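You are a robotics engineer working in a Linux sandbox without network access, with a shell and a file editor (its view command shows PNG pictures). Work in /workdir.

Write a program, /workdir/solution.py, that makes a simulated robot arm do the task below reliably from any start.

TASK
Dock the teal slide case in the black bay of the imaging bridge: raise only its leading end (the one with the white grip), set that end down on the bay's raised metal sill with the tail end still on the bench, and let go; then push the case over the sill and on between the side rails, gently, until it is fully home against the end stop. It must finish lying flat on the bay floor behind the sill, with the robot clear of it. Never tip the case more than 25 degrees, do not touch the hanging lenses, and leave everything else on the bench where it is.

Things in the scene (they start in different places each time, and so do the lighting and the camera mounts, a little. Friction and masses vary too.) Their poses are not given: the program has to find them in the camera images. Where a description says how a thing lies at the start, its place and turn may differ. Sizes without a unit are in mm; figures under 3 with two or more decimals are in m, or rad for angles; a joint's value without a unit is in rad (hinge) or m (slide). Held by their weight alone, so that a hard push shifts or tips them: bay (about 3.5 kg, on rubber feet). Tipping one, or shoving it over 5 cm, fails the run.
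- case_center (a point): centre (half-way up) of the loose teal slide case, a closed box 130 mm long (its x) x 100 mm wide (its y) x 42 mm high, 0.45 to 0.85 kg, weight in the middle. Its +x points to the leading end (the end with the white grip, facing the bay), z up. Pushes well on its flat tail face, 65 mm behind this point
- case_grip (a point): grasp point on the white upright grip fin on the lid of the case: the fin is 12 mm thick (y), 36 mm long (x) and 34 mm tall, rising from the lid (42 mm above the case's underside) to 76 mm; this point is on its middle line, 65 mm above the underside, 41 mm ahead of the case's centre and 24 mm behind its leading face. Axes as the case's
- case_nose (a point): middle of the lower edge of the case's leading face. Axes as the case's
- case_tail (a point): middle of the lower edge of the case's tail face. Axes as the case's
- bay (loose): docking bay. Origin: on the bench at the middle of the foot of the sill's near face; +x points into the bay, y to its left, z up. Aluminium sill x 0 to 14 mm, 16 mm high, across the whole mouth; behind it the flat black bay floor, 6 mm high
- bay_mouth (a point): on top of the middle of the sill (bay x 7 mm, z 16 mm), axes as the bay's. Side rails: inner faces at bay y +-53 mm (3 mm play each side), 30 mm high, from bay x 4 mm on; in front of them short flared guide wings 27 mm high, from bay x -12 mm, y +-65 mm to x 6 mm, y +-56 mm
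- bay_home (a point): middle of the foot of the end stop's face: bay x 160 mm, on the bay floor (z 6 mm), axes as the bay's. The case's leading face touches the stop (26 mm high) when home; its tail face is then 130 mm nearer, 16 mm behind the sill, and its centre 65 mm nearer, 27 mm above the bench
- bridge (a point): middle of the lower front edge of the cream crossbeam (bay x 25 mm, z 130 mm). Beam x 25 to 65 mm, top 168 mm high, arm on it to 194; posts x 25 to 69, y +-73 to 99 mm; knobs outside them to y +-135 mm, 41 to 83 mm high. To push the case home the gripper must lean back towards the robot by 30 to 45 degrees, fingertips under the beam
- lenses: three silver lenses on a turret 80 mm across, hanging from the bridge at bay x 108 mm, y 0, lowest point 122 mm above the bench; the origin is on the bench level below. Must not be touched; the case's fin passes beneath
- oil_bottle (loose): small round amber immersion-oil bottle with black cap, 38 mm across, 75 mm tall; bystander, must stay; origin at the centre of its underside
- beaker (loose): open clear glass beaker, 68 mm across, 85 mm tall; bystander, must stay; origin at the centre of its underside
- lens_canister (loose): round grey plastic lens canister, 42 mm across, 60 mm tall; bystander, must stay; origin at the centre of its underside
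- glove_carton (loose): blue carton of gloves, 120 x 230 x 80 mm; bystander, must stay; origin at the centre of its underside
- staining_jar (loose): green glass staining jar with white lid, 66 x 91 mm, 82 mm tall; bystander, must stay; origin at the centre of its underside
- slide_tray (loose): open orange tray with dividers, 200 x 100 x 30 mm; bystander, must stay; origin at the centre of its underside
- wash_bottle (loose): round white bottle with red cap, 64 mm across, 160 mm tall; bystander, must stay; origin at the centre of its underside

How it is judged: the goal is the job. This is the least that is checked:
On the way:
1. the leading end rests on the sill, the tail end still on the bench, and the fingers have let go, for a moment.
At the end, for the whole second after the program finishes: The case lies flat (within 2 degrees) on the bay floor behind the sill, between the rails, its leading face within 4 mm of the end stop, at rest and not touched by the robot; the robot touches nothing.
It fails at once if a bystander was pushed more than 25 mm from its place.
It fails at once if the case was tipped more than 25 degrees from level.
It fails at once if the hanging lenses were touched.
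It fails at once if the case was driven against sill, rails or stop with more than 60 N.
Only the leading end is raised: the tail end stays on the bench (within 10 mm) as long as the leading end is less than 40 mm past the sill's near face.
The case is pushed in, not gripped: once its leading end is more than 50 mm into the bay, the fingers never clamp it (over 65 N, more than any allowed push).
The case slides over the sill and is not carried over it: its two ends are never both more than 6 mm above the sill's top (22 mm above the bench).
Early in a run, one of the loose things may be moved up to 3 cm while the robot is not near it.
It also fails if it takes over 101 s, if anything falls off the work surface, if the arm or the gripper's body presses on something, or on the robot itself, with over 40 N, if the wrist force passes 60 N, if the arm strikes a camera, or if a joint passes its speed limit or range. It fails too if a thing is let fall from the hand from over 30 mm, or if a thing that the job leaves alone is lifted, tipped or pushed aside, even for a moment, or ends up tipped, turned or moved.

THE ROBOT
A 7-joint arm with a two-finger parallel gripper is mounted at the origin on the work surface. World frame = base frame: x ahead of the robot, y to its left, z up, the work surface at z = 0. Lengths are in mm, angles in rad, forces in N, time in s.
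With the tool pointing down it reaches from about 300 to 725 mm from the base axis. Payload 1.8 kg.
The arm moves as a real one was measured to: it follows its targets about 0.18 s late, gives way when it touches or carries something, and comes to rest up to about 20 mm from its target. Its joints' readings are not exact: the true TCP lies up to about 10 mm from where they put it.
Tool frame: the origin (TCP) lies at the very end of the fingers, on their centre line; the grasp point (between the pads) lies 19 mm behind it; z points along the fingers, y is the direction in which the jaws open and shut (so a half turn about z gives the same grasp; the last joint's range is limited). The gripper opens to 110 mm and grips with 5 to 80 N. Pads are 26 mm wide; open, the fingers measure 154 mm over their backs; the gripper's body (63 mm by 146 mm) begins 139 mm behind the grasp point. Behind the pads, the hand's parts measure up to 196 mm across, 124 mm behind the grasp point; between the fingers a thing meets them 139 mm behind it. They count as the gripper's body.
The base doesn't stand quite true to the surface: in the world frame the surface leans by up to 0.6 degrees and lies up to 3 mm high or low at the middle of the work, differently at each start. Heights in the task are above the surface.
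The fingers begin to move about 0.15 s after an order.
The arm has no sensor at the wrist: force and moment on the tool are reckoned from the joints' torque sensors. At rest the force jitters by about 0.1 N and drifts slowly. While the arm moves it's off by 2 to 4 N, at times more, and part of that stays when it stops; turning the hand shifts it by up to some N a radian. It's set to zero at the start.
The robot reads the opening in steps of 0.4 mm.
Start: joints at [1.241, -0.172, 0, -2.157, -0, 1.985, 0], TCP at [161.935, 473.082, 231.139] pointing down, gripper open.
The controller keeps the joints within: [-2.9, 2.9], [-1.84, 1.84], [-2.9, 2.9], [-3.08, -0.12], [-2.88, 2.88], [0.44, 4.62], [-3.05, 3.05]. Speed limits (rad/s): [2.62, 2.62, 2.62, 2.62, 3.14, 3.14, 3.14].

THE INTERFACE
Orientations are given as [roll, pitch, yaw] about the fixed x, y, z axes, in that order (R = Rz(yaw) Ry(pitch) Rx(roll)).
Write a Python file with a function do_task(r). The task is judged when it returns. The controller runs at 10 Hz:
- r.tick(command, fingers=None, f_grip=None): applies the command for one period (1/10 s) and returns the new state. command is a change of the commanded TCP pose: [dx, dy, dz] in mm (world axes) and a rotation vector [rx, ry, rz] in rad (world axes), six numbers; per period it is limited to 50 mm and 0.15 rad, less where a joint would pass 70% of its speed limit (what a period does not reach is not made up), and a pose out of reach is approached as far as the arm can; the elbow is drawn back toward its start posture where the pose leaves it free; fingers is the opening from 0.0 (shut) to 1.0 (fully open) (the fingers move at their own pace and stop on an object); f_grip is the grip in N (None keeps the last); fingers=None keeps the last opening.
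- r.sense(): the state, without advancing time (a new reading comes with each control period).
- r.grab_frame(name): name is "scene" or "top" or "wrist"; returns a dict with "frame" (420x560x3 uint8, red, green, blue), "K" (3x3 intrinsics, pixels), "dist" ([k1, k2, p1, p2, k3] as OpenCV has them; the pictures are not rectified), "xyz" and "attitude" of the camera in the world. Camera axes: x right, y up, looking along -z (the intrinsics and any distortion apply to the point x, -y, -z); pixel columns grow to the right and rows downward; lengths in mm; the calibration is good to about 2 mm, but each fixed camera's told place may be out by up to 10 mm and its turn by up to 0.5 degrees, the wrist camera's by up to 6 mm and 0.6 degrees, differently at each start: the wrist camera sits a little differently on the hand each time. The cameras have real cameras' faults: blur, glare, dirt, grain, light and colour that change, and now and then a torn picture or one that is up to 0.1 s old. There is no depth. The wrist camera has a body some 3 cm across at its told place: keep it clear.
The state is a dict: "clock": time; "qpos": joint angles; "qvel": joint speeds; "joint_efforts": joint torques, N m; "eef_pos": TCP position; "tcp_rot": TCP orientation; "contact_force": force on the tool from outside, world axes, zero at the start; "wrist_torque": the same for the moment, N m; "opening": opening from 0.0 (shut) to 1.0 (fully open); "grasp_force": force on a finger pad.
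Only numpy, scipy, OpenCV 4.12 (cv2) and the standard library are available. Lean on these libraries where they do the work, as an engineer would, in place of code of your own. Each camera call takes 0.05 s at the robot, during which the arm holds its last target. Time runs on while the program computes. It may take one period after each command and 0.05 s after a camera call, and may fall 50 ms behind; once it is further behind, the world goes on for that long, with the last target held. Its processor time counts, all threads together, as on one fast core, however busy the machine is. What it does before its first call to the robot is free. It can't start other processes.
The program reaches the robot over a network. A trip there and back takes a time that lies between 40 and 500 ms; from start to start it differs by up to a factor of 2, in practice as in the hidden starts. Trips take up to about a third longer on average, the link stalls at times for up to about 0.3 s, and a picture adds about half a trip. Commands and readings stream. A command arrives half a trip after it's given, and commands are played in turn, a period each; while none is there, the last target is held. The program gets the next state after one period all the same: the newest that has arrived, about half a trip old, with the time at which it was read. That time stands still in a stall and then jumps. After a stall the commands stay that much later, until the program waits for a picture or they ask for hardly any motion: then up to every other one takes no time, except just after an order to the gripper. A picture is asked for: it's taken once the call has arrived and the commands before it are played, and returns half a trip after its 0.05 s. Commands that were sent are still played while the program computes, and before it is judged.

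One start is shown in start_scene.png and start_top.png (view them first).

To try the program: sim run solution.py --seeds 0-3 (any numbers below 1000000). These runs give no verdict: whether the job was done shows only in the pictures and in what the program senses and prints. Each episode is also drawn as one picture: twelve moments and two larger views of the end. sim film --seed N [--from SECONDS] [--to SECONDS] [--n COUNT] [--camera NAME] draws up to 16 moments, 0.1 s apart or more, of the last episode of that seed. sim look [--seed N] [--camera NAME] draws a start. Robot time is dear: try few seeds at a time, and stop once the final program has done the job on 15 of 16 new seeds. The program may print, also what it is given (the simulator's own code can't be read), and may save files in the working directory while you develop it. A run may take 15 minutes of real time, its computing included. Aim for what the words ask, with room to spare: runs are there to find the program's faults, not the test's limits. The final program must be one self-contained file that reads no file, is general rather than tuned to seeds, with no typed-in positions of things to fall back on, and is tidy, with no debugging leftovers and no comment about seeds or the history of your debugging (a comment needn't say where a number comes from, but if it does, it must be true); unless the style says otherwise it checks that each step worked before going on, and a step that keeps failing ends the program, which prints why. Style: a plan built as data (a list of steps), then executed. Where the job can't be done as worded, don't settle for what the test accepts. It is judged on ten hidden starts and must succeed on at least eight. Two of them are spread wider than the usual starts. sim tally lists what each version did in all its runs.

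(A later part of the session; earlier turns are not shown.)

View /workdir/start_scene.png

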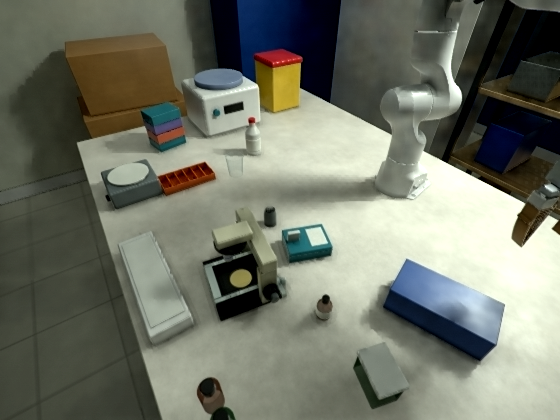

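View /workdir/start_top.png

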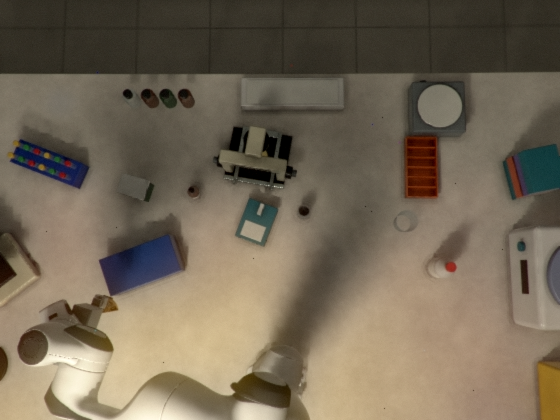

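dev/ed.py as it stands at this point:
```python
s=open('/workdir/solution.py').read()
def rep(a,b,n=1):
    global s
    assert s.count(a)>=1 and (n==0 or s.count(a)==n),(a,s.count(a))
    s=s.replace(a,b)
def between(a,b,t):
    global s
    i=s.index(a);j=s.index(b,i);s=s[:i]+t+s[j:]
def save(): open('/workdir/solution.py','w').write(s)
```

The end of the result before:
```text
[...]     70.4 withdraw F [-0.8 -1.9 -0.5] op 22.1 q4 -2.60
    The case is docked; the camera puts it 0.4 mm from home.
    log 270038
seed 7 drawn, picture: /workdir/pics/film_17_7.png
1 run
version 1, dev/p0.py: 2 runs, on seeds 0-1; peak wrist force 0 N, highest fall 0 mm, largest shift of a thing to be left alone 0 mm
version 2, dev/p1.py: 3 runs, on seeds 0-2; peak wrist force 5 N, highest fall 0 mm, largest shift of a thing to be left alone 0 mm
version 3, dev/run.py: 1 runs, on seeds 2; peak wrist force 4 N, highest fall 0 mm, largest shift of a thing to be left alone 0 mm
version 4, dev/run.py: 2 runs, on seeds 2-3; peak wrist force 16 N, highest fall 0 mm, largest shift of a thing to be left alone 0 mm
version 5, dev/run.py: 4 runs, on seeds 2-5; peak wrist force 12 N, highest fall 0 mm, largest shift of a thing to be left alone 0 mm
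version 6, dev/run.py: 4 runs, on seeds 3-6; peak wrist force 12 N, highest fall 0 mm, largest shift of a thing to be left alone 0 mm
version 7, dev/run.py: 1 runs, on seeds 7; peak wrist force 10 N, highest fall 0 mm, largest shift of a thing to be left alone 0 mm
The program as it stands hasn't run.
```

```bash
cd /workdir; awk 'length>100{print FILENAME": "FNR}' solution.py; wc -l solution.py; sed -n '1,30p;235,700p' solution.py
```

```text
solution.py: 585
804 solution.py
"""Dock the teal slide case in the bay of the imaging bridge.

The top camera finds the case roughly. Edge models of the fingers, the bay and the case are
then fitted to wrist pictures, so that every move is made relative to what the hand sees.
The job itself is the list PLAN at the end of the file. Lengths are in mm, angles in rad.
"""
from collections import deque, namedtuple

import cv2
import numpy as np
from scipy.ndimage import map_coordinates, maximum_filter, zoom
from scipy.optimize import least_squares
from scipy.spatial.transform import Rotation

DEG = np.pi / 180

# The case's frame has its origin in the middle of the tail's lower edge.
CASE_LENGTH, CASE_HALF_WIDTH, CASE_HEIGHT = 130.0, 50.0, 42.0
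FIN_X = 106.0
SILL_HEIGHT, SILL_DEPTH, FLOOR_HEIGHT, STOP_X = 16.0, 14.0, 6.0, 160.0
FULL_OPENING, PAD_HALF_WIDTH = 110.0, 13.0

Place = namedtuple("Place", "x y z roll pitch yaw")


class StepFailed(Exception):
    """A step did not achieve what it was for."""


def require(condition, complaint):
        edges = edges[::2]
        pairs = edges[:, :1] + edges[:, 2:3] * [[3], [-3]]
        axis = np.linspace(-extent, extent, 30)
        scale = (2 * extent / cell + 1) / len(axis)
        plans = {}                                  # the picture rectified to each height
        for height in np.unique(pairs[..., 2]):
            grid = np.stack(np.meshgrid(axis, axis, [height], indexing="ij"), -1)
            pixels = self.project(near, grid.reshape(-1, 3)).T.reshape(2, len(axis), len(axis))
            columns, rows = (zoom(p.astype(np.float32), scale, order=1) for p in pixels)
            plans[height] = cv2.remap(self.channels[channel], columns, rows, cv2.INTER_LINEAR,
                                      borderMode=cv2.BORDER_REPLICATE)

        def window(point):
            i, j = np.rint((point[:2] + extent - span) / cell).astype(int)
            return plans[point[2]][i:i + size, j:j + size]

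        def contrast(yaw):
            turned = np.dstack([transform(frame(yaw=yaw), pairs)[..., :2], pairs[..., 2]])
            return sum(np.clip(window(light) - window(dark), -0.2, 0.2) for light, dark in turned)

        yaws = np.arange(-turn, turn + DEG, 2 * DEG)
        scores = np.array([contrast(yaw) for yaw in yaws])
        peaks = scores == maximum_filter(scores, 7)
        best = np.argwhere(peaks)[np.argsort(-scores[peaks])[:4]]
        return [near @ frame(i * cell - span, j * cell - span, yaw=yaws[k]) for k, i, j in best]


def find_case_from_above(picture):
    """Rough pose of the teal patch that has the case's size and its white label."""
    teal = picture.channels["teal"] / (picture.channels["bright"] + 0.1)
    best_score, best = 0.72, None
    for threshold in (0.1, 0.17, 0.25, 0.35, 0.5):
        mask = (teal > threshold).astype(np.uint8)
        for contour in cv2.findContours(mask, cv2.RETR_EXTERNAL, cv2.CHAIN_APPROX_NONE)[0]:
            if len(contour) < 60:
                continue
            border = picture.on_level(contour, CASE_HEIGHT)[:, :2].astype(np.float32)
            centre, sides, angle = cv2.minAreaRect(border)
            if abs(max(sides) - CASE_LENGTH) > 20 or abs(min(sides) - 2 * CASE_HALF_WIDTH) > 20:
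                continue
            for quarter in range(4):
                pose = frame(*centre, yaw=(angle + 90 * quarter) * DEG) @ frame(-CASE_LENGTH / 2)
                pose, score = picture.fit("teal", picture.visible(CASE_EDGES, pose), pose,
                                          [8, 8, 2, 0.005, 0.005, 0.1], (3, 2.5))
                if score > best_score:
                    best_score, best = score, pose
    require(best is not None, "the top camera does not show the case")
    return best


# ---------------------------------------------------------------- arm

LEVER = np.array([1, 1, 1, 150, 150, 150])          # weighs turns against shifts
PRECISE_SPEED = 60                                  # up to here a move is steered onto its path


def leaning(lean):
    """Hand pointing down with its camera in front, leaning back by the given angle."""
    return frame(roll=np.pi, pitch=-lean)


def leaning_to_base(place, lean):
    """Hand at a place and facing along its x, but leaning straight towards the arm's base.

    Leaning any other way takes the wrist close to a singularity, where it swings right round.
    Near the base the elbow cannot fold far enough for a large lean.
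    """
    x, y, *_, yaw = coords(place)
    lean = min(lean, (10 + (np.hypot(x, y) - 380) / 5.5) * DEG)
    fingers = (frame(yaw=np.arctan2(y, x)) @ leaning(lean))[:3, 2]
    turn, _ = Rotation.align_vectors([fingers, frame(yaw=yaw)[:3, 0]], [Z, X], [np.inf, 1])
    return frame(*place[:3, 3], *turn.as_euler("xyz"))


class Arm:
    """Leads the hand along paths, and offsets the commands to make up for friction and sag."""

    def __init__(self, robot):
        self.robot = robot
        self.state = robot.sense()
        self.target = self.commanded = self.pose
        self.offset = np.zeros(6)
        self.trail = deque([self.target] * 2, maxlen=12)

    @property
    def pose(self):
        return frame(*self.state["eef_pos"], *self.state["tcp_rot"])

    @property
    def force(self):
        return np.array(self.state["contact_force"])

    @property
    def opening(self):
        return self.state["opening"] * FULL_OPENING

    def tick(self, **gripper):
        command = displaced(self.target, self.offset)
        self.state = self.robot.tick(difference(command, self.commanded), **gripper)
        self.commanded = command
        self.trail.append(self.target)

    def hold(self, ticks):
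        for _ in range(ticks):
            self.tick()

    def wait_until_still(self):
        start, recent = self.state["clock"], deque(maxlen=3)
        for _ in range(25):
            before = self.state["clock"]
            self.tick()
            if self.state["clock"] > before:
                recent.append(np.r_[self.state["eef_pos"], self.opening])
                if self.state["clock"] > start + 0.75 and np.ptp(recent, axis=0).max() < 0.6:
                    return

    def set_fingers(self, opening, force=None):
        self.tick(fingers=opening / FULL_OPENING, f_grip=force)

    def correct(self, error):
        limit = np.array([25, 25, 25, 0.06, 0.06, 0.06])
        self.offset = np.clip(self.offset + error, -limit, limit)

    def stray(self):
        """The way from the hand to the recent stretch of its path, whatever the link's delay."""
        pose = self.pose
        errors = np.array([difference(target, pose) for target in self.trail]) * LEVER
        between = np.linspace(errors[:-1], errors[1:], 10).reshape(-1, 6)
        return between[np.linalg.norm(between, axis=1).argmin()] / LEVER

    def follow(self, waypoints, speed, max_force=16.0):
        """Move through the waypoints; stop and return False if something resists too much."""
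        poses = [self.target, *waypoints]
        legs = np.array([difference(b, a) for a, b in zip(poses, poses[1:])])
        marks = np.r_[0, np.cumsum(np.linalg.norm(legs * LEVER, axis=1))]
        pace = np.convolve(np.ones(int(10 * marks[-1] / speed) + 1), np.ones(3 + int(speed / 40)))
        force_before = self.force
        for distance in np.cumsum(pace) / pace.sum() * marks[-1]:
            place = np.interp(distance, marks, np.arange(len(marks)))
            leg = min(int(place), len(legs) - 1)
            self.target = displaced(poses[leg], legs[leg] * (place - leg))
            if speed <= PRECISE_SPEED:
                self.correct(0.07 * self.stray())
            self.tick()
            if np.linalg.norm(self.force - force_before) > max_force:
                self.relax()
                return False
        return True

    def move(self, waypoints, speed):
        require(self.follow(waypoints, speed), "the hand met an obstacle")

    def accept(self, pose):
        """Count further moves from where the hand has come to rest, without disturbing it."""
        self.target, self.offset = pose, difference(self.commanded, pose)
        self.trail.extend([pose] * self.trail.maxlen)

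    def relax(self):
        """Stop pressing: take the place where the hand is as its target."""
        self.target, self.offset = self.pose, np.zeros(6)
        self.wait_until_still()

    def settle(self, tolerance):
        for _ in range(3):
            self.wait_until_still()
            error = difference(self.target, self.pose)
            if np.abs(error[:3]).max() < tolerance and np.abs(error[3:]).max() < 1.2 * DEG:
                return
            self.correct(0.9 * error)


# ---------------------------------------------------------------- what is known of the scene

BAY_SPREAD = (3, 3, 1.5, 0.006, 0.006, 0.02)


def propped(x, y, height, yaw):
    """How the case lies, in the bay's frame, with its leading edge here and its tail down."""
    nose = frame(x, y, height, pitch=-np.arcsin(height / CASE_LENGTH), yaw=yaw)
    return nose @ frame(-CASE_LENGTH)


def resting(x, y=0.0, yaw=0.0):
    """How the case lies, in the bay's frame, with its tail at x on the way in."""
    if x < -CASE_LENGTH / 2 + 5:                    # tail on the bench, body on the sill
        return frame(x, y, 0, pitch=np.arctan(SILL_HEIGHT / x), yaw=yaw)
    if x < SILL_DEPTH:                              # body on the sill, nose on the floor
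        slope = (SILL_HEIGHT - FLOOR_HEIGHT) / (x + CASE_LENGTH - SILL_DEPTH)
        return frame(x, y, SILL_HEIGHT + slope * (SILL_DEPTH - x), pitch=slope, yaw=yaw)
    return frame(x, y, FLOOR_HEIGHT, yaw=yaw)


class Job:
    """The arm, and the latest poses of bay and case in the frame of the arm's own readings."""

    def __init__(self, robot):
        self.robot = robot
        self.arm = Arm(robot)
        self.bay = self.case = self.hand = None
        self.told_mount = self.mount = None         # wrist camera on the hand: as told, as found
        self.grip = None                            # case in the hand's frame, while it is held

    def wrist_picture(self):
        self.arm.hold(4)
        picture = Picture(self.robot.grab_frame("wrist"))
        self.arm.state = self.robot.sense()
        self.hand = picture.camera @ np.linalg.inv(self.told_mount)
        picture.camera = self.hand @ self.mount
        picture.block_hand(self.hand, self.arm.opening)
        return picture

    def look(self, case=None):
        """Measure bay and case afresh; case is where it should be now, if it was moved."""
        for _ in range(3):
            picture = self.wrist_picture()
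            expected = self.case if case is None else case
            if self.grip is not None:
                expected = self.hand @ self.grip
            bay, bay_support = self.bay, 1.0
            edges = picture.visible(BAY_EDGES, bay, [(bay, BAY_BOXES), (expected, CASE_BOXES)])
            if len(edges) >= 2 * MIN_SAMPLES:       # from behind the tail the bay is out of view
                bay, bay_support = picture.fit("bright", edges, bay, BAY_SPREAD)
            if self.grip is None:
                expected, lift = bay @ relative(self.bay, expected), 1.5
            else:
                nose = Place(*coords(relative(bay, expected @ frame(CASE_LENGTH))))
                expected, lift = bay @ propped(nose.x, nose.y, nose.z, nose.yaw), 0.2
            solids = [(bay, BAY_BOXES), (expected, CASE_BOXES)]
            seen, case_support = picture.fit(
                "teal", picture.visible(CASE_EDGES, expected, solids), expected,
                [4, 4, lift, 0.006, 0.015, 0.03], WIDE_REACH)
            if min(bay_support, case_support) > MIN_SUPPORT:
                self.bay, self.case = bay, seen
                if self.grip is not None:
                    self.grip = relative(self.hand, seen)
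                return
        raise StepFailed("the wrist camera lost sight of the "
                         + ("bay" if bay_support <= MIN_SUPPORT else "case"))

    @property
    def tail(self):
        """Pose of the case's tail edge in the bay's frame."""
        return Place(*coords(relative(self.bay, self.case)))

    @property
    def nose(self):
        """Pose of the case's leading edge in the bay's frame."""
        return Place(*coords(relative(self.bay, self.case @ frame(CASE_LENGTH))))


# ---------------------------------------------------------------- steps

GRIP_FORCE = 25.0
GRIP_HEIGHT = 52.0                                  # of the fingertips above the case's underside
GRIP_LEAN = 12 * DEG
WORK_OPENING, PUSH_OPENING = 44.0, 22.0
CARRY_HEIGHT = 26.0                                 # of the leading edge
TAIL_PRESS = 1.0 * DEG                              # extra lean that keeps the tail on the bench
NEAR_X, LINE_UP_X, SET_DOWN_X = -22.0, -1.0, 15.0   # of the leading edge, in the bay's frame
HOME_X = STOP_X - CASE_LENGTH                       # of the tail


def spot_case(job):
    job.told_mount = relative(job.arm.pose, Picture(job.robot.grab_frame("wrist")).camera)
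    job.case = find_case_from_above(Picture(job.robot.grab_frame("top")))


def check_in_reach(job):
    require(np.hypot(*job.case[:2, 3]) < 650, "the case is out of reach")


def go_above_case(job):
    x, y, *_, yaw = coords(job.case @ frame(CASE_LENGTH / 2 + 15))
    place = frame(x, y, 135, yaw=yaw / 2)
    hand = leaning_to_base(place, 24 * DEG)
    far = np.linalg.norm(difference(hand, job.arm.target)[:2]) > 120
    job.arm.move([frame(z=80) @ hand, hand] if far else [hand], 250 if far else 80)
    job.arm.wait_until_still()


def check_arrived(job):
    miss = np.linalg.norm(difference(job.arm.target, job.arm.pose)[:3])
    require(miss < 25, f"the hand is {miss:.0f} mm from its target")


def survey(job):
    """Place the wrist camera by the fingers it sees, then search for case and bay."""
    job.mount = job.told_mount
    picture = job.wrist_picture()
    fingers, support = picture.fit("orange", finger_edges(job.arm.opening), job.hand,
                                   [4, 4, 4, 0.004, 0.004, 0.004], WIDE_REACH)
    require(support > MIN_SUPPORT, "the wrist camera does not show the fingers")
    job.mount = relative(fingers, picture.camera)
    picture.camera = job.hand @ job.mount

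    fits = [picture.fit("teal", picture.visible(CASE_EDGES, pose, [(pose, CASE_BOXES)]), pose,
                        [5, 5, 5, 0.006, 0.006, 0.03])
            for pose in picture.search("teal", CASE_EDGES, job.case, 56, 20 * DEG)]
    case, support = max(fits, key=lambda fit: fit[1])
    require(support > MIN_SUPPORT, "the wrist camera does not show the case")

    ahead = case @ frame(CASE_LENGTH + 60)
    fits = [picture.fit("bright", picture.visible(BAY_EDGES, pose, [(pose, BAY_BOXES)]), pose,
                        BAY_SPREAD)
            for pose in picture.search("bright", BAY_EDGES, ahead, 100, 44 * DEG)]
    bay, support = max(fits, key=lambda fit: fit[1])
    require(support > MIN_SUPPORT, "the wrist camera does not show the bay")
    job.bay, job.case = bay, case


def check_facing_bay(job):
    nose = job.nose
    require(nose.x < 3 and abs(nose.z) < 8, "the case does not lie on the bench before the bay")


def over_fin(job, height):
    return job.case @ frame(FIN_X + 3, 0, height) @ leaning(GRIP_LEAN)


def straddle_fin(job):
    job.arm.move([over_fin(job, 100)], 60)
    job.look()
    job.arm.set_fingers(WORK_OPENING)
    job.arm.move([over_fin(job, 90), over_fin(job, GRIP_HEIGHT + 1)], 40)
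    job.arm.settle(2.0)
    job.look()


def check_straddled(job):
    miss = np.linalg.norm(difference(over_fin(job, GRIP_HEIGHT), job.hand)[:3])
    require(miss < 9, f"the fingers are {miss:.0f} mm off the grip")


def open_and_rise(job):
    job.grip = None
    job.arm.set_fingers(WORK_OPENING)
    job.arm.wait_until_still()
    job.arm.move([frame(z=50) @ job.arm.target], 80)
    job.arm.set_fingers(FULL_OPENING)


def grip_fin(job):
    job.arm.move([over_fin(job, GRIP_HEIGHT)], 30)
    job.arm.set_fingers(0, GRIP_FORCE)
    job.arm.wait_until_still()
    job.look()
    job.grip = relative(job.hand, job.case)


def check_gripped(job):
    require(7 < job.arm.opening < 17, f"the fingers shut to {job.arm.opening:.0f} mm, not on the fin")


def holding(job, x, y, height, yaw):
    """Hand pose that puts the leading edge here in the bay's frame, the tail on the bench."""
    return job.bay @ propped(x, y, height, yaw) @ np.linalg.inv(job.grip) @ frame(pitch=TAIL_PRESS)


def raise_nose(job):
    tail = job.tail
    path = []
    for height in np.linspace(max(job.nose.z, 0), CARRY_HEIGHT, 5)[1:]:
        reach = np.sqrt(CASE_LENGTH ** 2 - height ** 2)
        path.append(holding(job, tail.x + reach * np.cos(tail.yaw),
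                            tail.y + reach * np.sin(tail.yaw), height, tail.yaw))
    job.arm.move(path, 30)


def bring_to_mouth(job):
    job.arm.move([holding(job, NEAR_X, 0, CARRY_HEIGHT, 0)], 30)
    job.arm.settle(3.0)
    job.look()


def shift_nose(job, shift, turn, speed):
    """Move the held case by a shift along the bay's axes and a turn about its leading edge."""
    pivot = job.bay @ frame(*job.nose[:3])
    job.arm.accept(job.hand)
    job.arm.move([pivot @ frame(*shift, yaw=turn) @ relative(pivot, job.hand)], speed)
    job.arm.hold(2)
    job.look()


def line_up(job):
    """Correct while creeping forward, when the tail's friction resists a side step least."""
    nose = job.nose
    shift_nose(job, (0.65 * (LINE_UP_X - nose.x), -nose.y, CARRY_HEIGHT - nose.z), -nose.yaw, 20)


def check_lined_up(job):
    nose = job.nose
    require(nose.x > LINE_UP_X - 5 and abs(nose.y) < 1.3 and abs(nose.z - CARRY_HEIGHT) < 3,
            f"the leading end is at {np.round(nose[:3], 1)} mm in the bay's frame")
    require(abs(nose.yaw) < 1.3 * DEG, f"the case is {nose.yaw / DEG:.1f} degrees askew")


def reach_over_sill(job):
    nose = job.nose
    shift_nose(job, (SET_DOWN_X - nose.x, -nose.y, 0), 0, 10)


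def check_over_sill(job):
    require(8 < job.nose.x < 30, f"the leading end is {job.nose.x:.0f} mm past the sill's face")


def set_down(job):
    """Lower about the tail edge, no longer making up for the case's weight and drag."""
    tail = job.bay @ frame(*job.tail[:3])
    drop = job.nose.z - SILL_HEIGHT * CASE_LENGTH / -job.tail.x + 2
    job.arm.accept(job.hand)
    job.arm.correct(-0.6 * job.arm.offset)
    job.arm.move([tail @ frame(pitch=drop / CASE_LENGTH) @ relative(tail, job.arm.target)], 15)
    job.arm.wait_until_still()
    job.case = job.arm.pose @ job.grip


def let_go(job):
    job.arm.set_fingers(WORK_OPENING)
    job.arm.wait_until_still()
    job.grip = None


def check_open(job):
    require(job.arm.opening > 30, "the fingers did not open")


def rise_clear(job):
    job.arm.offset[:] = 0
    job.arm.move([over_fin(job, 92), pushing(job, -60, 85)], 80)
    job.arm.hold(2)
    job.look(job.bay @ resting(job.tail.x, job.tail.y, job.tail.yaw))


def check_on_sill(job):
    nose = job.nose
    require(nose.x > 4 and abs(nose.pitch - coords(resting(job.tail.x))[4]) < 2.5 * DEG,
            f"the leading end is at {np.round(nose[:3])} mm, not on the sill")


def pushing(job, x, lift=0.0):
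    """Hand pose with the front corners of the fingertips at x on the bay's axis.

    The fingertips rise with the tail where the case rocks over the sill, so that their friction
    does not pin the tail down, and they stay high enough to clear the sill themselves.
    """
    place = job.bay @ frame(x, 0, np.interp(x, [-76, -50], [24, 39.5]) + lift)
    lean = np.interp(x, [-130, -45, 10], [15, 19, 35]) * DEG
    return leaning_to_base(place, lean) @ frame(-PAD_HALF_WIDTH)


def fingertip_x(job, hand):
    return relative(job.bay, hand @ frame(PAD_HALF_WIDTH))[0, 3]


def push_path(job, end):
    return [pushing(job, x) for x in np.linspace(fingertip_x(job, job.arm.target), end, 25)[1:]]


def go_behind_tail(job):
    x = job.tail.x - 22
    job.arm.move([pushing(job, x + 10, 70), pushing(job, x, 45)], 100)
    job.arm.set_fingers(PUSH_OPENING)
    job.arm.move([pushing(job, x, 4)], 45)
    job.arm.settle(4.0)
    job.look()
```

```bash
cd /workdir/dev; python3 - <<'E'
from ed import *
rep('''    require(7 < job.arm.opening < 17, f"the fingers shut to {job.arm.opening:.0f} mm, not on the fin")''','''    opening = job.arm.opening
    require(7 < opening < 17, f"the fingers are {opening:.0f} mm apart, so not on the fin")''')
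save()
E
cd ..; cat > dev/ends.py <<'E'
import cv2,numpy as np,re,sys
fs=re.findall(r'/workdir/pics/\S+png',open(sys.argv[1]).read());ims=[cv2.resize(cv2.imread(f)[675:],None,fx=.8,fy=.8,interpolation=3) for f in fs]
cv2.imwrite('dev/a.png',np.vstack([np.hstack(ims[i:i+2]) for i in range(0,len(ims),2)]))
E
sim run solution.py --seeds 100-107 | tee dev/o; python3 dev/ends.py dev/o
```

View /workdir/dev/a.png

```text
seed 100: ran (60.14 s, 0.96 s of it while the program computed)
  peaks (forces smoothed over 0.04 s; joint_speed as a share of its limit): {'wrist_N': 10.61, 'joint_speed': 0.45}
  printed:
    line up with the rails, try 1 of 6: the leading end is at [-4.  -1.7 26. ] mm in the bay's frame
    The case is docked; the camera puts it 0.3 mm from home.
seed 101: ran (60.43 s, 0.86 s of it while the program computed)
  peaks (forces smoothed over 0.04 s; joint_speed as a share of its limit): {'wrist_N': 12.48, 'joint_speed': 0.18}
  printed:
    The case is docked; the camera puts it 0.5 mm from home.
seed 102: ran (62.53 s, 0.82 s of it while the program computed)
  peaks (forces smoothed over 0.04 s; joint_speed as a share of its limit): {'wrist_N': 12.13, 'joint_speed': 0.26}
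  printed:
    The case is docked; the camera puts it 0.3 mm from home.
seed 103: ran (66.62 s, 0.76 s of it while the program computed)
  peaks (forces smoothed over 0.04 s; joint_speed as a share of its limit): {'wrist_N': 10.94, 'joint_speed': 0.29}
  printed:
    line up with the rails, try 1 of 6: the leading end is at [-6.7 -0.3 28.3] mm in the bay's frame
    line up with the rails, try 2 of 6: the leading end is at [-3.7 -2.2 26.6] mm in the bay's frame
    line up with the rails, try 3 of 6: the leading end is at [-1.9 -2.6 26.4] mm in the bay's frame
    The case is docked; the camera puts it 0.1 mm from home.
seed 104: ran (60.88 s, 0.87 s of it while the program computed)
  peaks (forces smoothed over 0.04 s; joint_speed as a share of its limit): {'wrist_N': 11.37, 'joint_speed': 0.18}
  printed:
    The case is docked; the camera puts it 0.2 mm from home.
seed 105: ran (63.53 s, 0.68 s of it while the program computed)
  peaks (forces smoothed over 0.04 s; joint_speed as a share of its limit): {'wrist_N': 13.12, 'joint_speed': 0.17}
  printed:
    The case is docked; the camera puts it 0.1 mm from home.
seed 106: ran (68.41 s, 0.74 s of it while the program computed)
  peaks (forces smoothed over 0.04 s; joint_speed as a share of its limit): {'wrist_N': 12.12, 'joint_speed': 0.19}
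  printed:
    The case is docked; the camera puts it 0.1 mm from home.
seed 107: ran (66.88 s, 0.74 s of it while the program computed)
  peaks (forces smoothed over 0.04 s; joint_speed as a share of its limit): {'wrist_N': 12.48, 'joint_speed': 0.22}
  printed:
    line up with the rails, try 1 of 6: the leading end is at [-4.9 -1.8 25.5] mm in the bay's frame
    line up with the rails, try 2 of 6: the leading end is at [-2.  -1.8 26.3] mm in the bay's frame
    line up with the rails, try 3 of 6: the leading end is at [-1.3 -1.3 26.4] mm in the bay's frame
    The case is docked; the camera puts it 0.3 mm from home.
seed 100 drawn, picture: /workdir/pics/film_25_100.png
seed 101 drawn, picture: /workdir/pics/film_25_101.png
seed 102 drawn, picture: /workdir/pics/film_25_102.png
seed 103 drawn, picture: /workdir/pics/film_25_103.png
seed 104 drawn, picture: /workdir/pics/film_25_104.png
seed 105 drawn, picture: /workdir/pics/film_25_105.png
seed 106 drawn, picture: /workdir/pics/film_25_106.png
seed 107 drawn, picture: /workdir/pics/film_25_107.png
8 run
```

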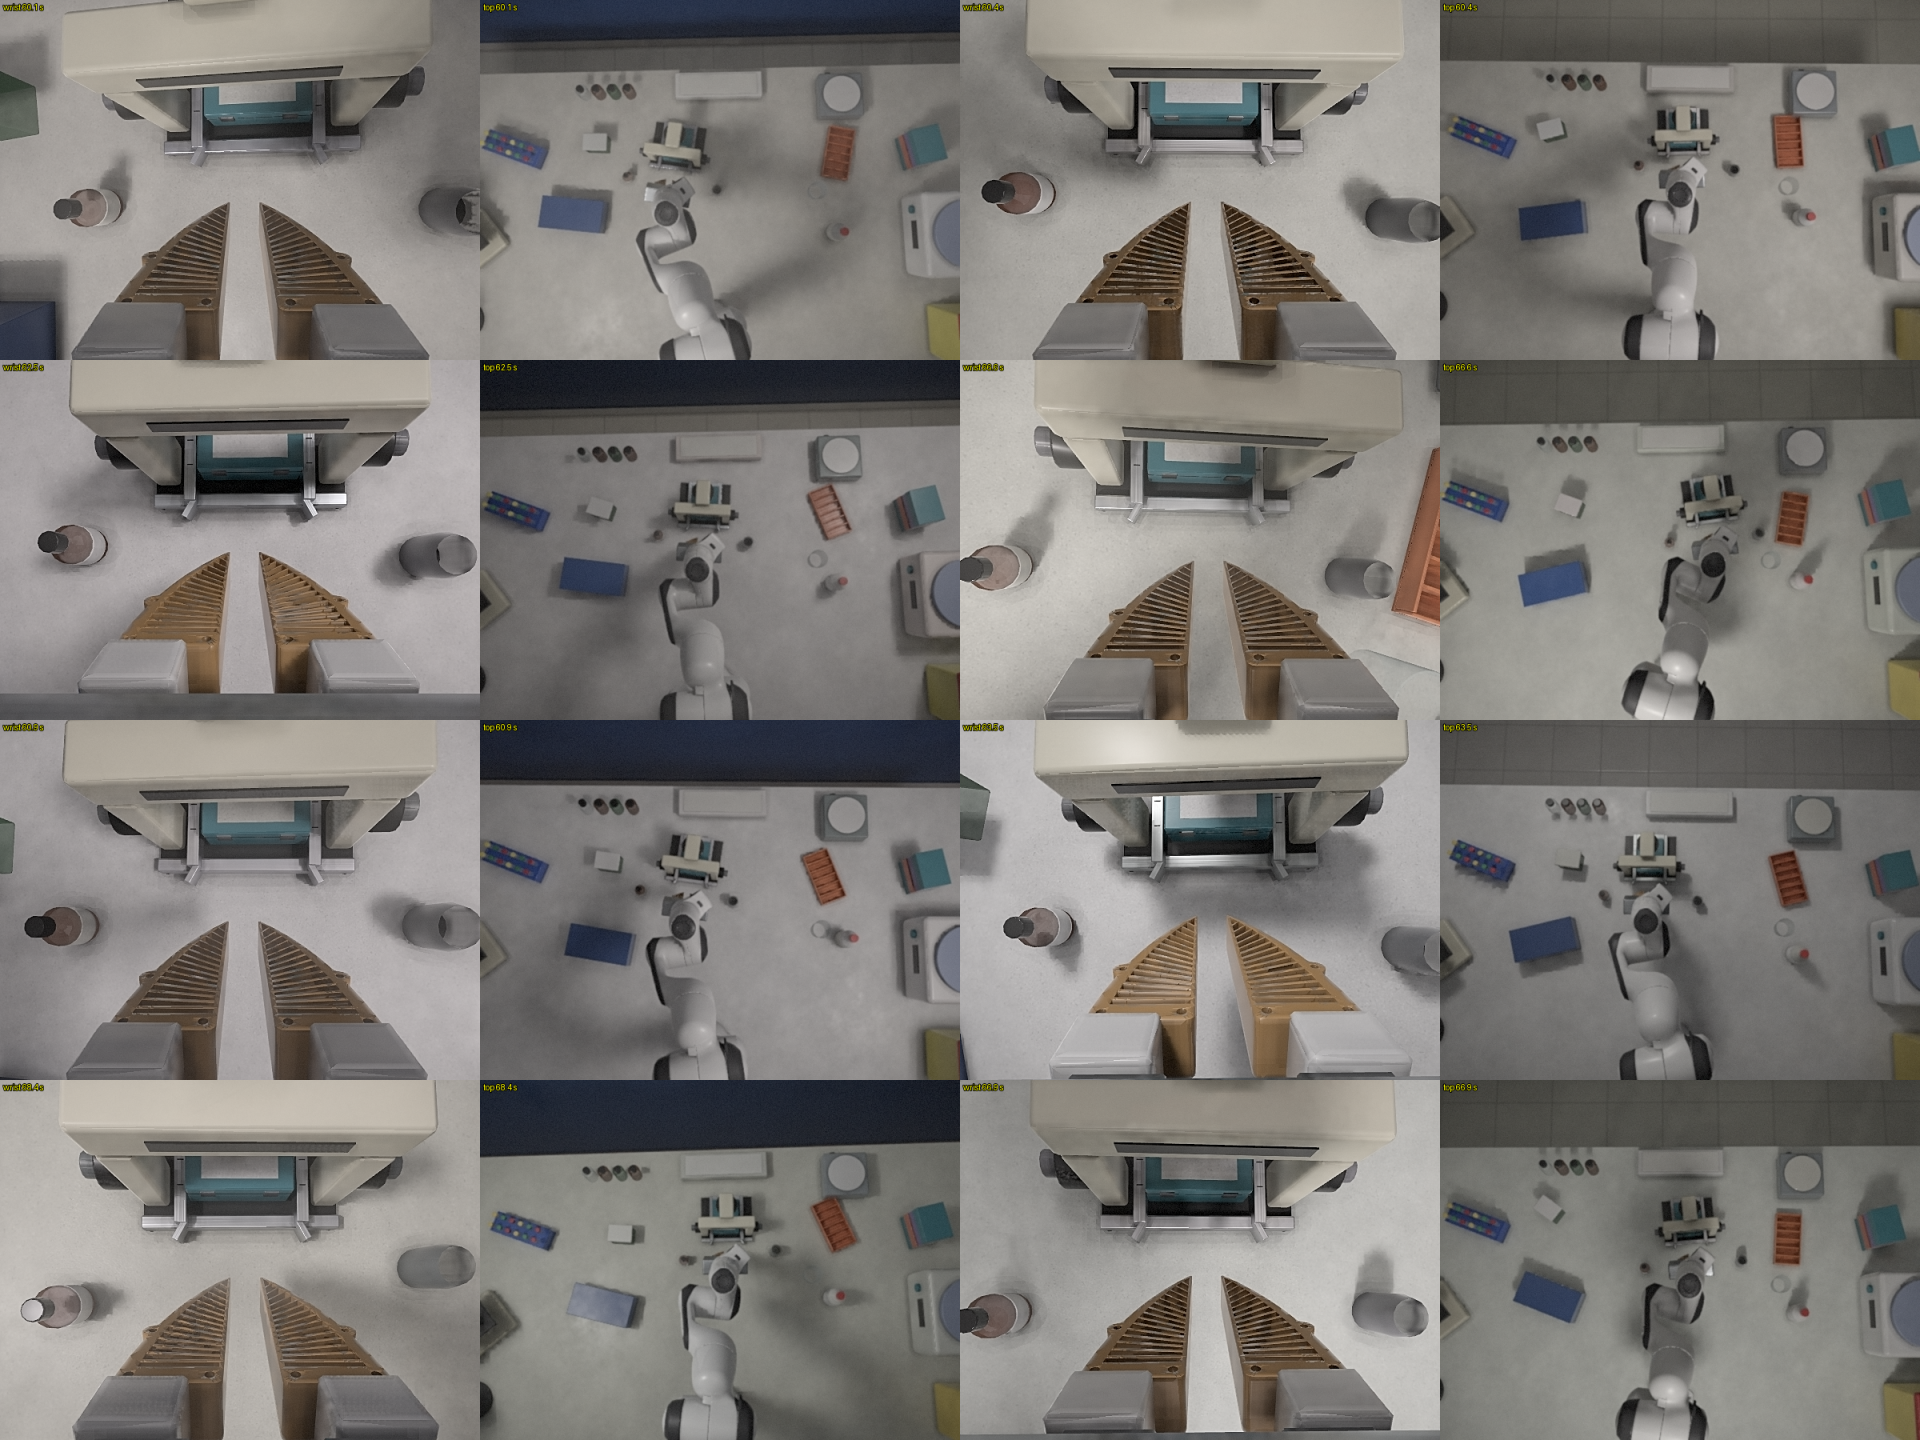

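```bash
cd /workdir; sim run solution.py --seeds 108-115 | tee dev/o; python3 dev/ends.py dev/o; sim tally | tail -3
```

View /workdir/dev/a.png

```text
seed 108: ran (43.8 s, 0.9 s of it while the program computed)
  peaks (forces smoothed over 0.04 s; joint_speed as a share of its limit): {'wrist_N': 5.04, 'joint_speed': 0.29}
  printed:
    line up with the rails, try 1 of 6: the wrist camera lost sight of the case
    line up with the rails, try 2 of 6: the wrist camera lost sight of the case
    line up with the rails, try 3 of 6: the wrist camera lost sight of the case
    line up with the rails, try 4 of 6: the case is -3.1 degrees askew
    line up with the rails, try 5 of 6: the case is -1.6 degrees askew
    line up with the rails, try 6 of 6: the wrist camera lost sight of the case
    Stopped: could not line up with the rails.
seed 109: ran (65.34 s, 0.82 s of it while the program computed)
  peaks (forces smoothed over 0.04 s; joint_speed as a share of its limit): {'wrist_N': 12.8, 'joint_speed': 0.18}
  printed:
    The case is docked; the camera puts it 0.3 mm from home.
seed 110: ran (63.86 s, 0.8 s of it while the program computed)
  peaks (forces smoothed over 0.04 s; joint_speed as a share of its limit): {'wrist_N': 11.57, 'joint_speed': 0.18}
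  printed:
    The case is docked; the camera puts it 0.1 mm from home.
seed 111: ran (64.8 s, 0.87 s of it while the program computed)
  peaks (forces smoothed over 0.04 s; joint_speed as a share of its limit): {'wrist_N': 11.48, 'joint_speed': 0.69}
  printed:
    line up with the rails, try 1 of 6: the leading end is at [-6.9  0.3 28.9] mm in the bay's frame
    The case is docked; the camera puts it 0.5 mm from home.
seed 112: ran (66.43 s, 1.07 s of it while the program computed)
  peaks (forces smoothed over 0.04 s; joint_speed as a share of its limit): {'wrist_N': 11.46, 'joint_speed': 0.68}
  printed:
    The case is docked; the camera puts it 0.3 mm from home.
seed 113: ran (62.75 s, 0.85 s of it while the program computed)
  peaks (forces smoothed over 0.04 s; joint_speed as a share of its limit): {'wrist_N': 11.88, 'joint_speed': 0.21}
  printed:
    The case is docked; the camera puts it 0.3 mm from home.
seed 114: ran (65.67 s, 0.93 s of it while the program computed)
  peaks (forces smoothed over 0.04 s; joint_speed as a share of its limit): {'wrist_N': 11.09, 'joint_speed': 0.19}
  printed:
    The case is docked; the camera puts it 0.1 mm from home.
seed 115: ran (68.0 s, 0.9 s of it while the program computed)
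  peaks (forces smoothed over 0.04 s; joint_speed as a share of its limit): {'wrist_N': 11.27, 'joint_speed': 0.2}
  printed:
    The case is docked; the camera puts it 0.3 mm from home.
seed 108 drawn, picture: /workdir/pics/film_33_108.png
seed 109 drawn, picture: /workdir/pics/film_33_109.png
seed 110 drawn, picture: /workdir/pics/film_33_110.png
seed 111 drawn, picture: /workdir/pics/film_33_111.png
seed 112 drawn, picture: /workdir/pics/film_33_112.png
seed 113 drawn, picture: /workdir/pics/film_33_113.png
seed 114 drawn, picture: /workdir/pics/film_33_114.png
seed 115 drawn, picture: /workdir/pics/film_33_115.png
8 run
version 6, dev/run.py: 4 runs, on seeds 3-6; peak wrist force 12 N, highest fall 0 mm, largest shift of a thing to be left alone 0 mm
version 7, dev/run.py: 1 runs, on seeds 7; peak wrist force 10 N, highest fall 0 mm, largest shift of a thing to be left alone 0 mm
version 8, solution.py as it stands: 16 runs, on seeds 100-115; peak wrist force 13 N, highest fall 0 mm, largest shift of a thing to be left alone 0 mm
```

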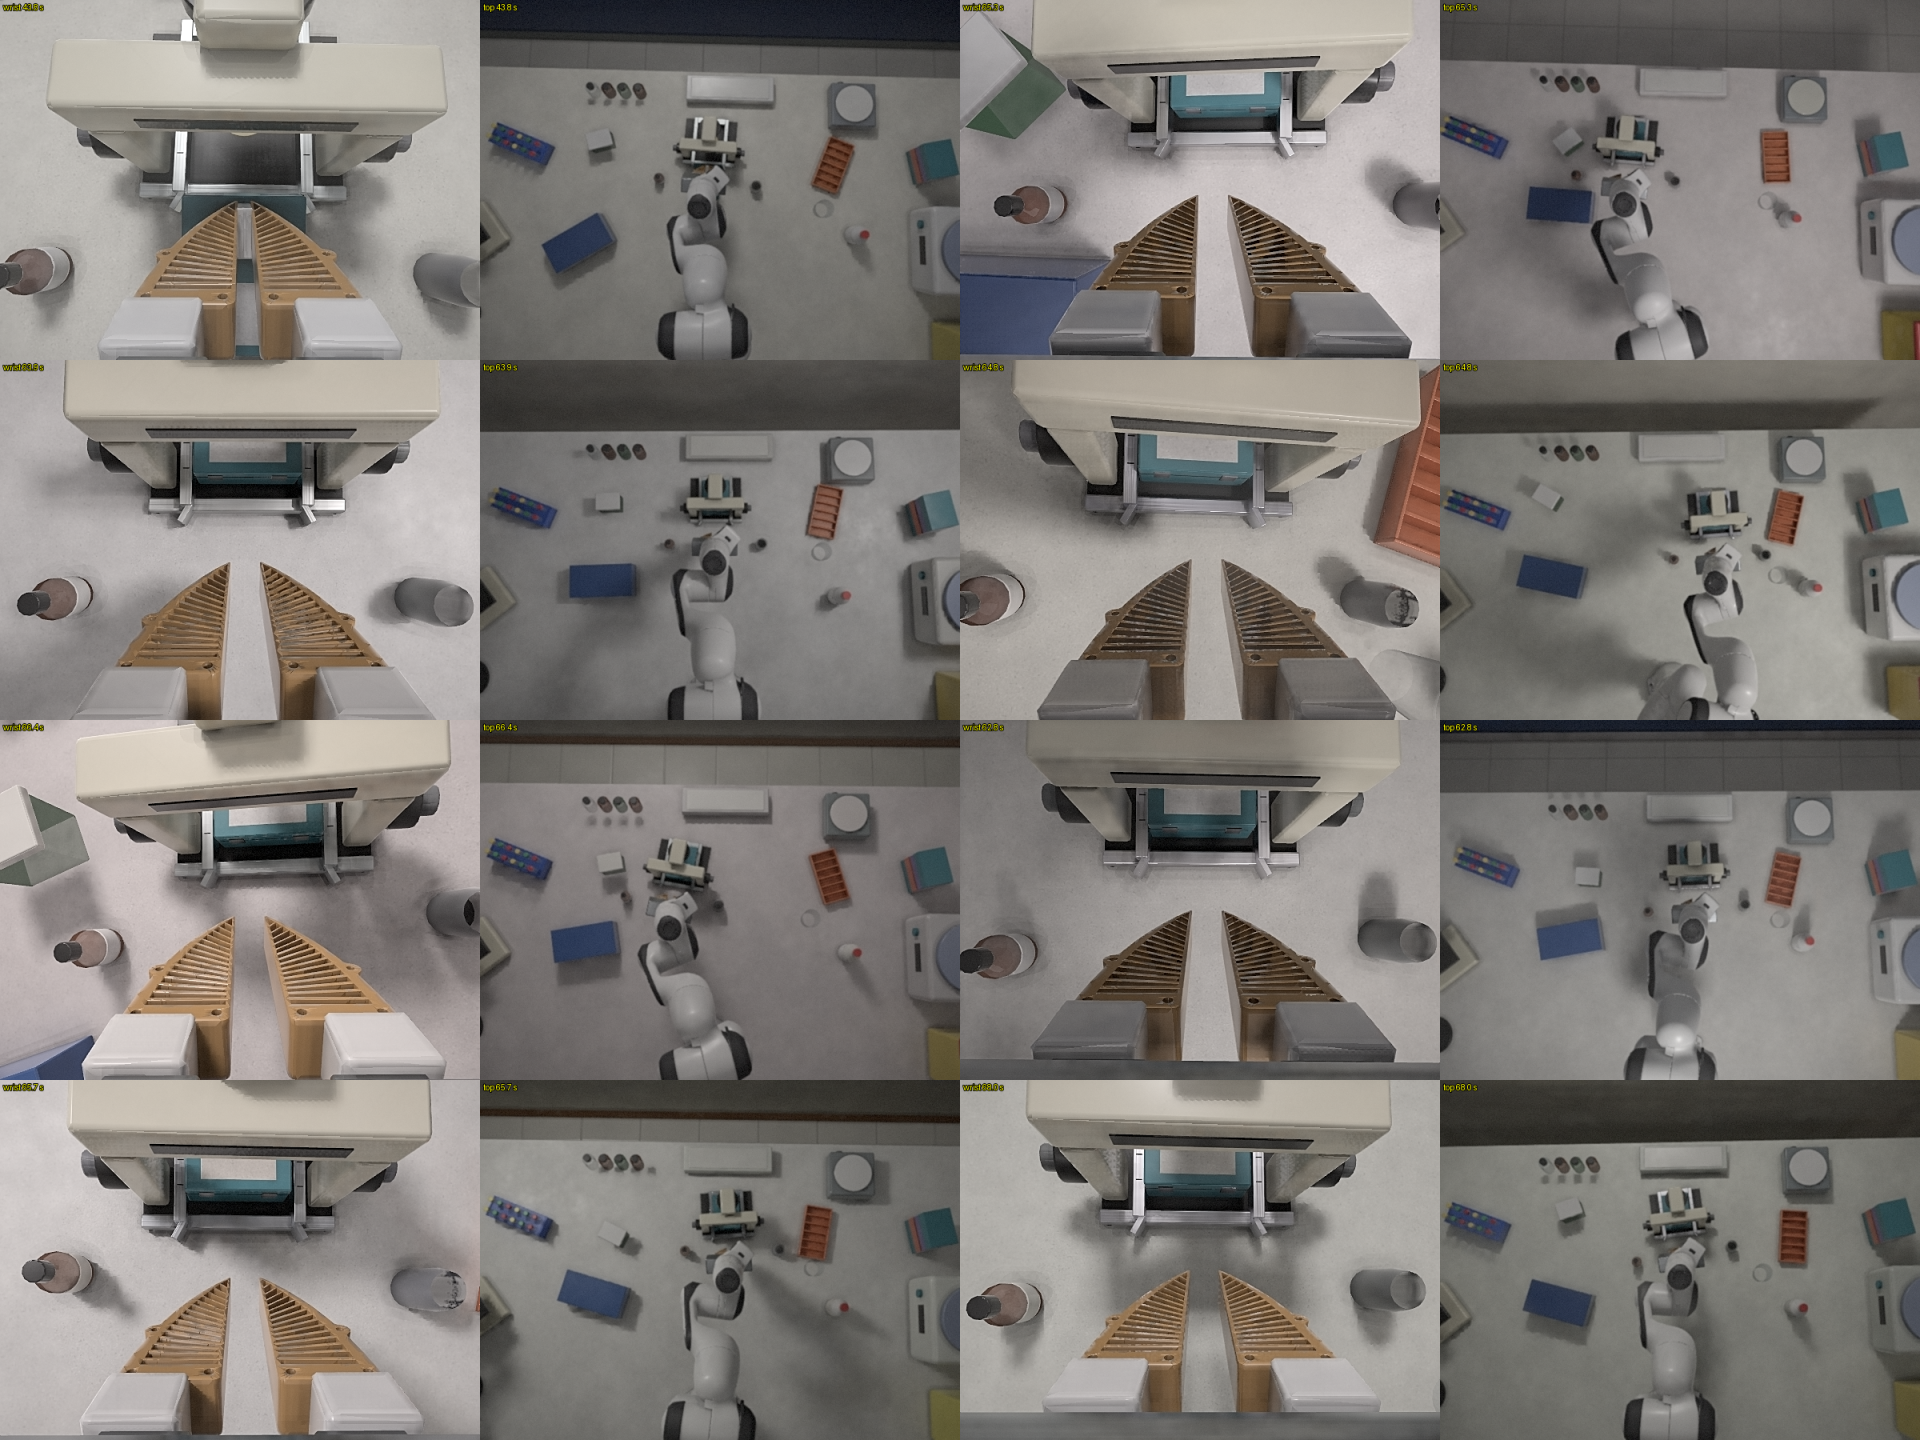

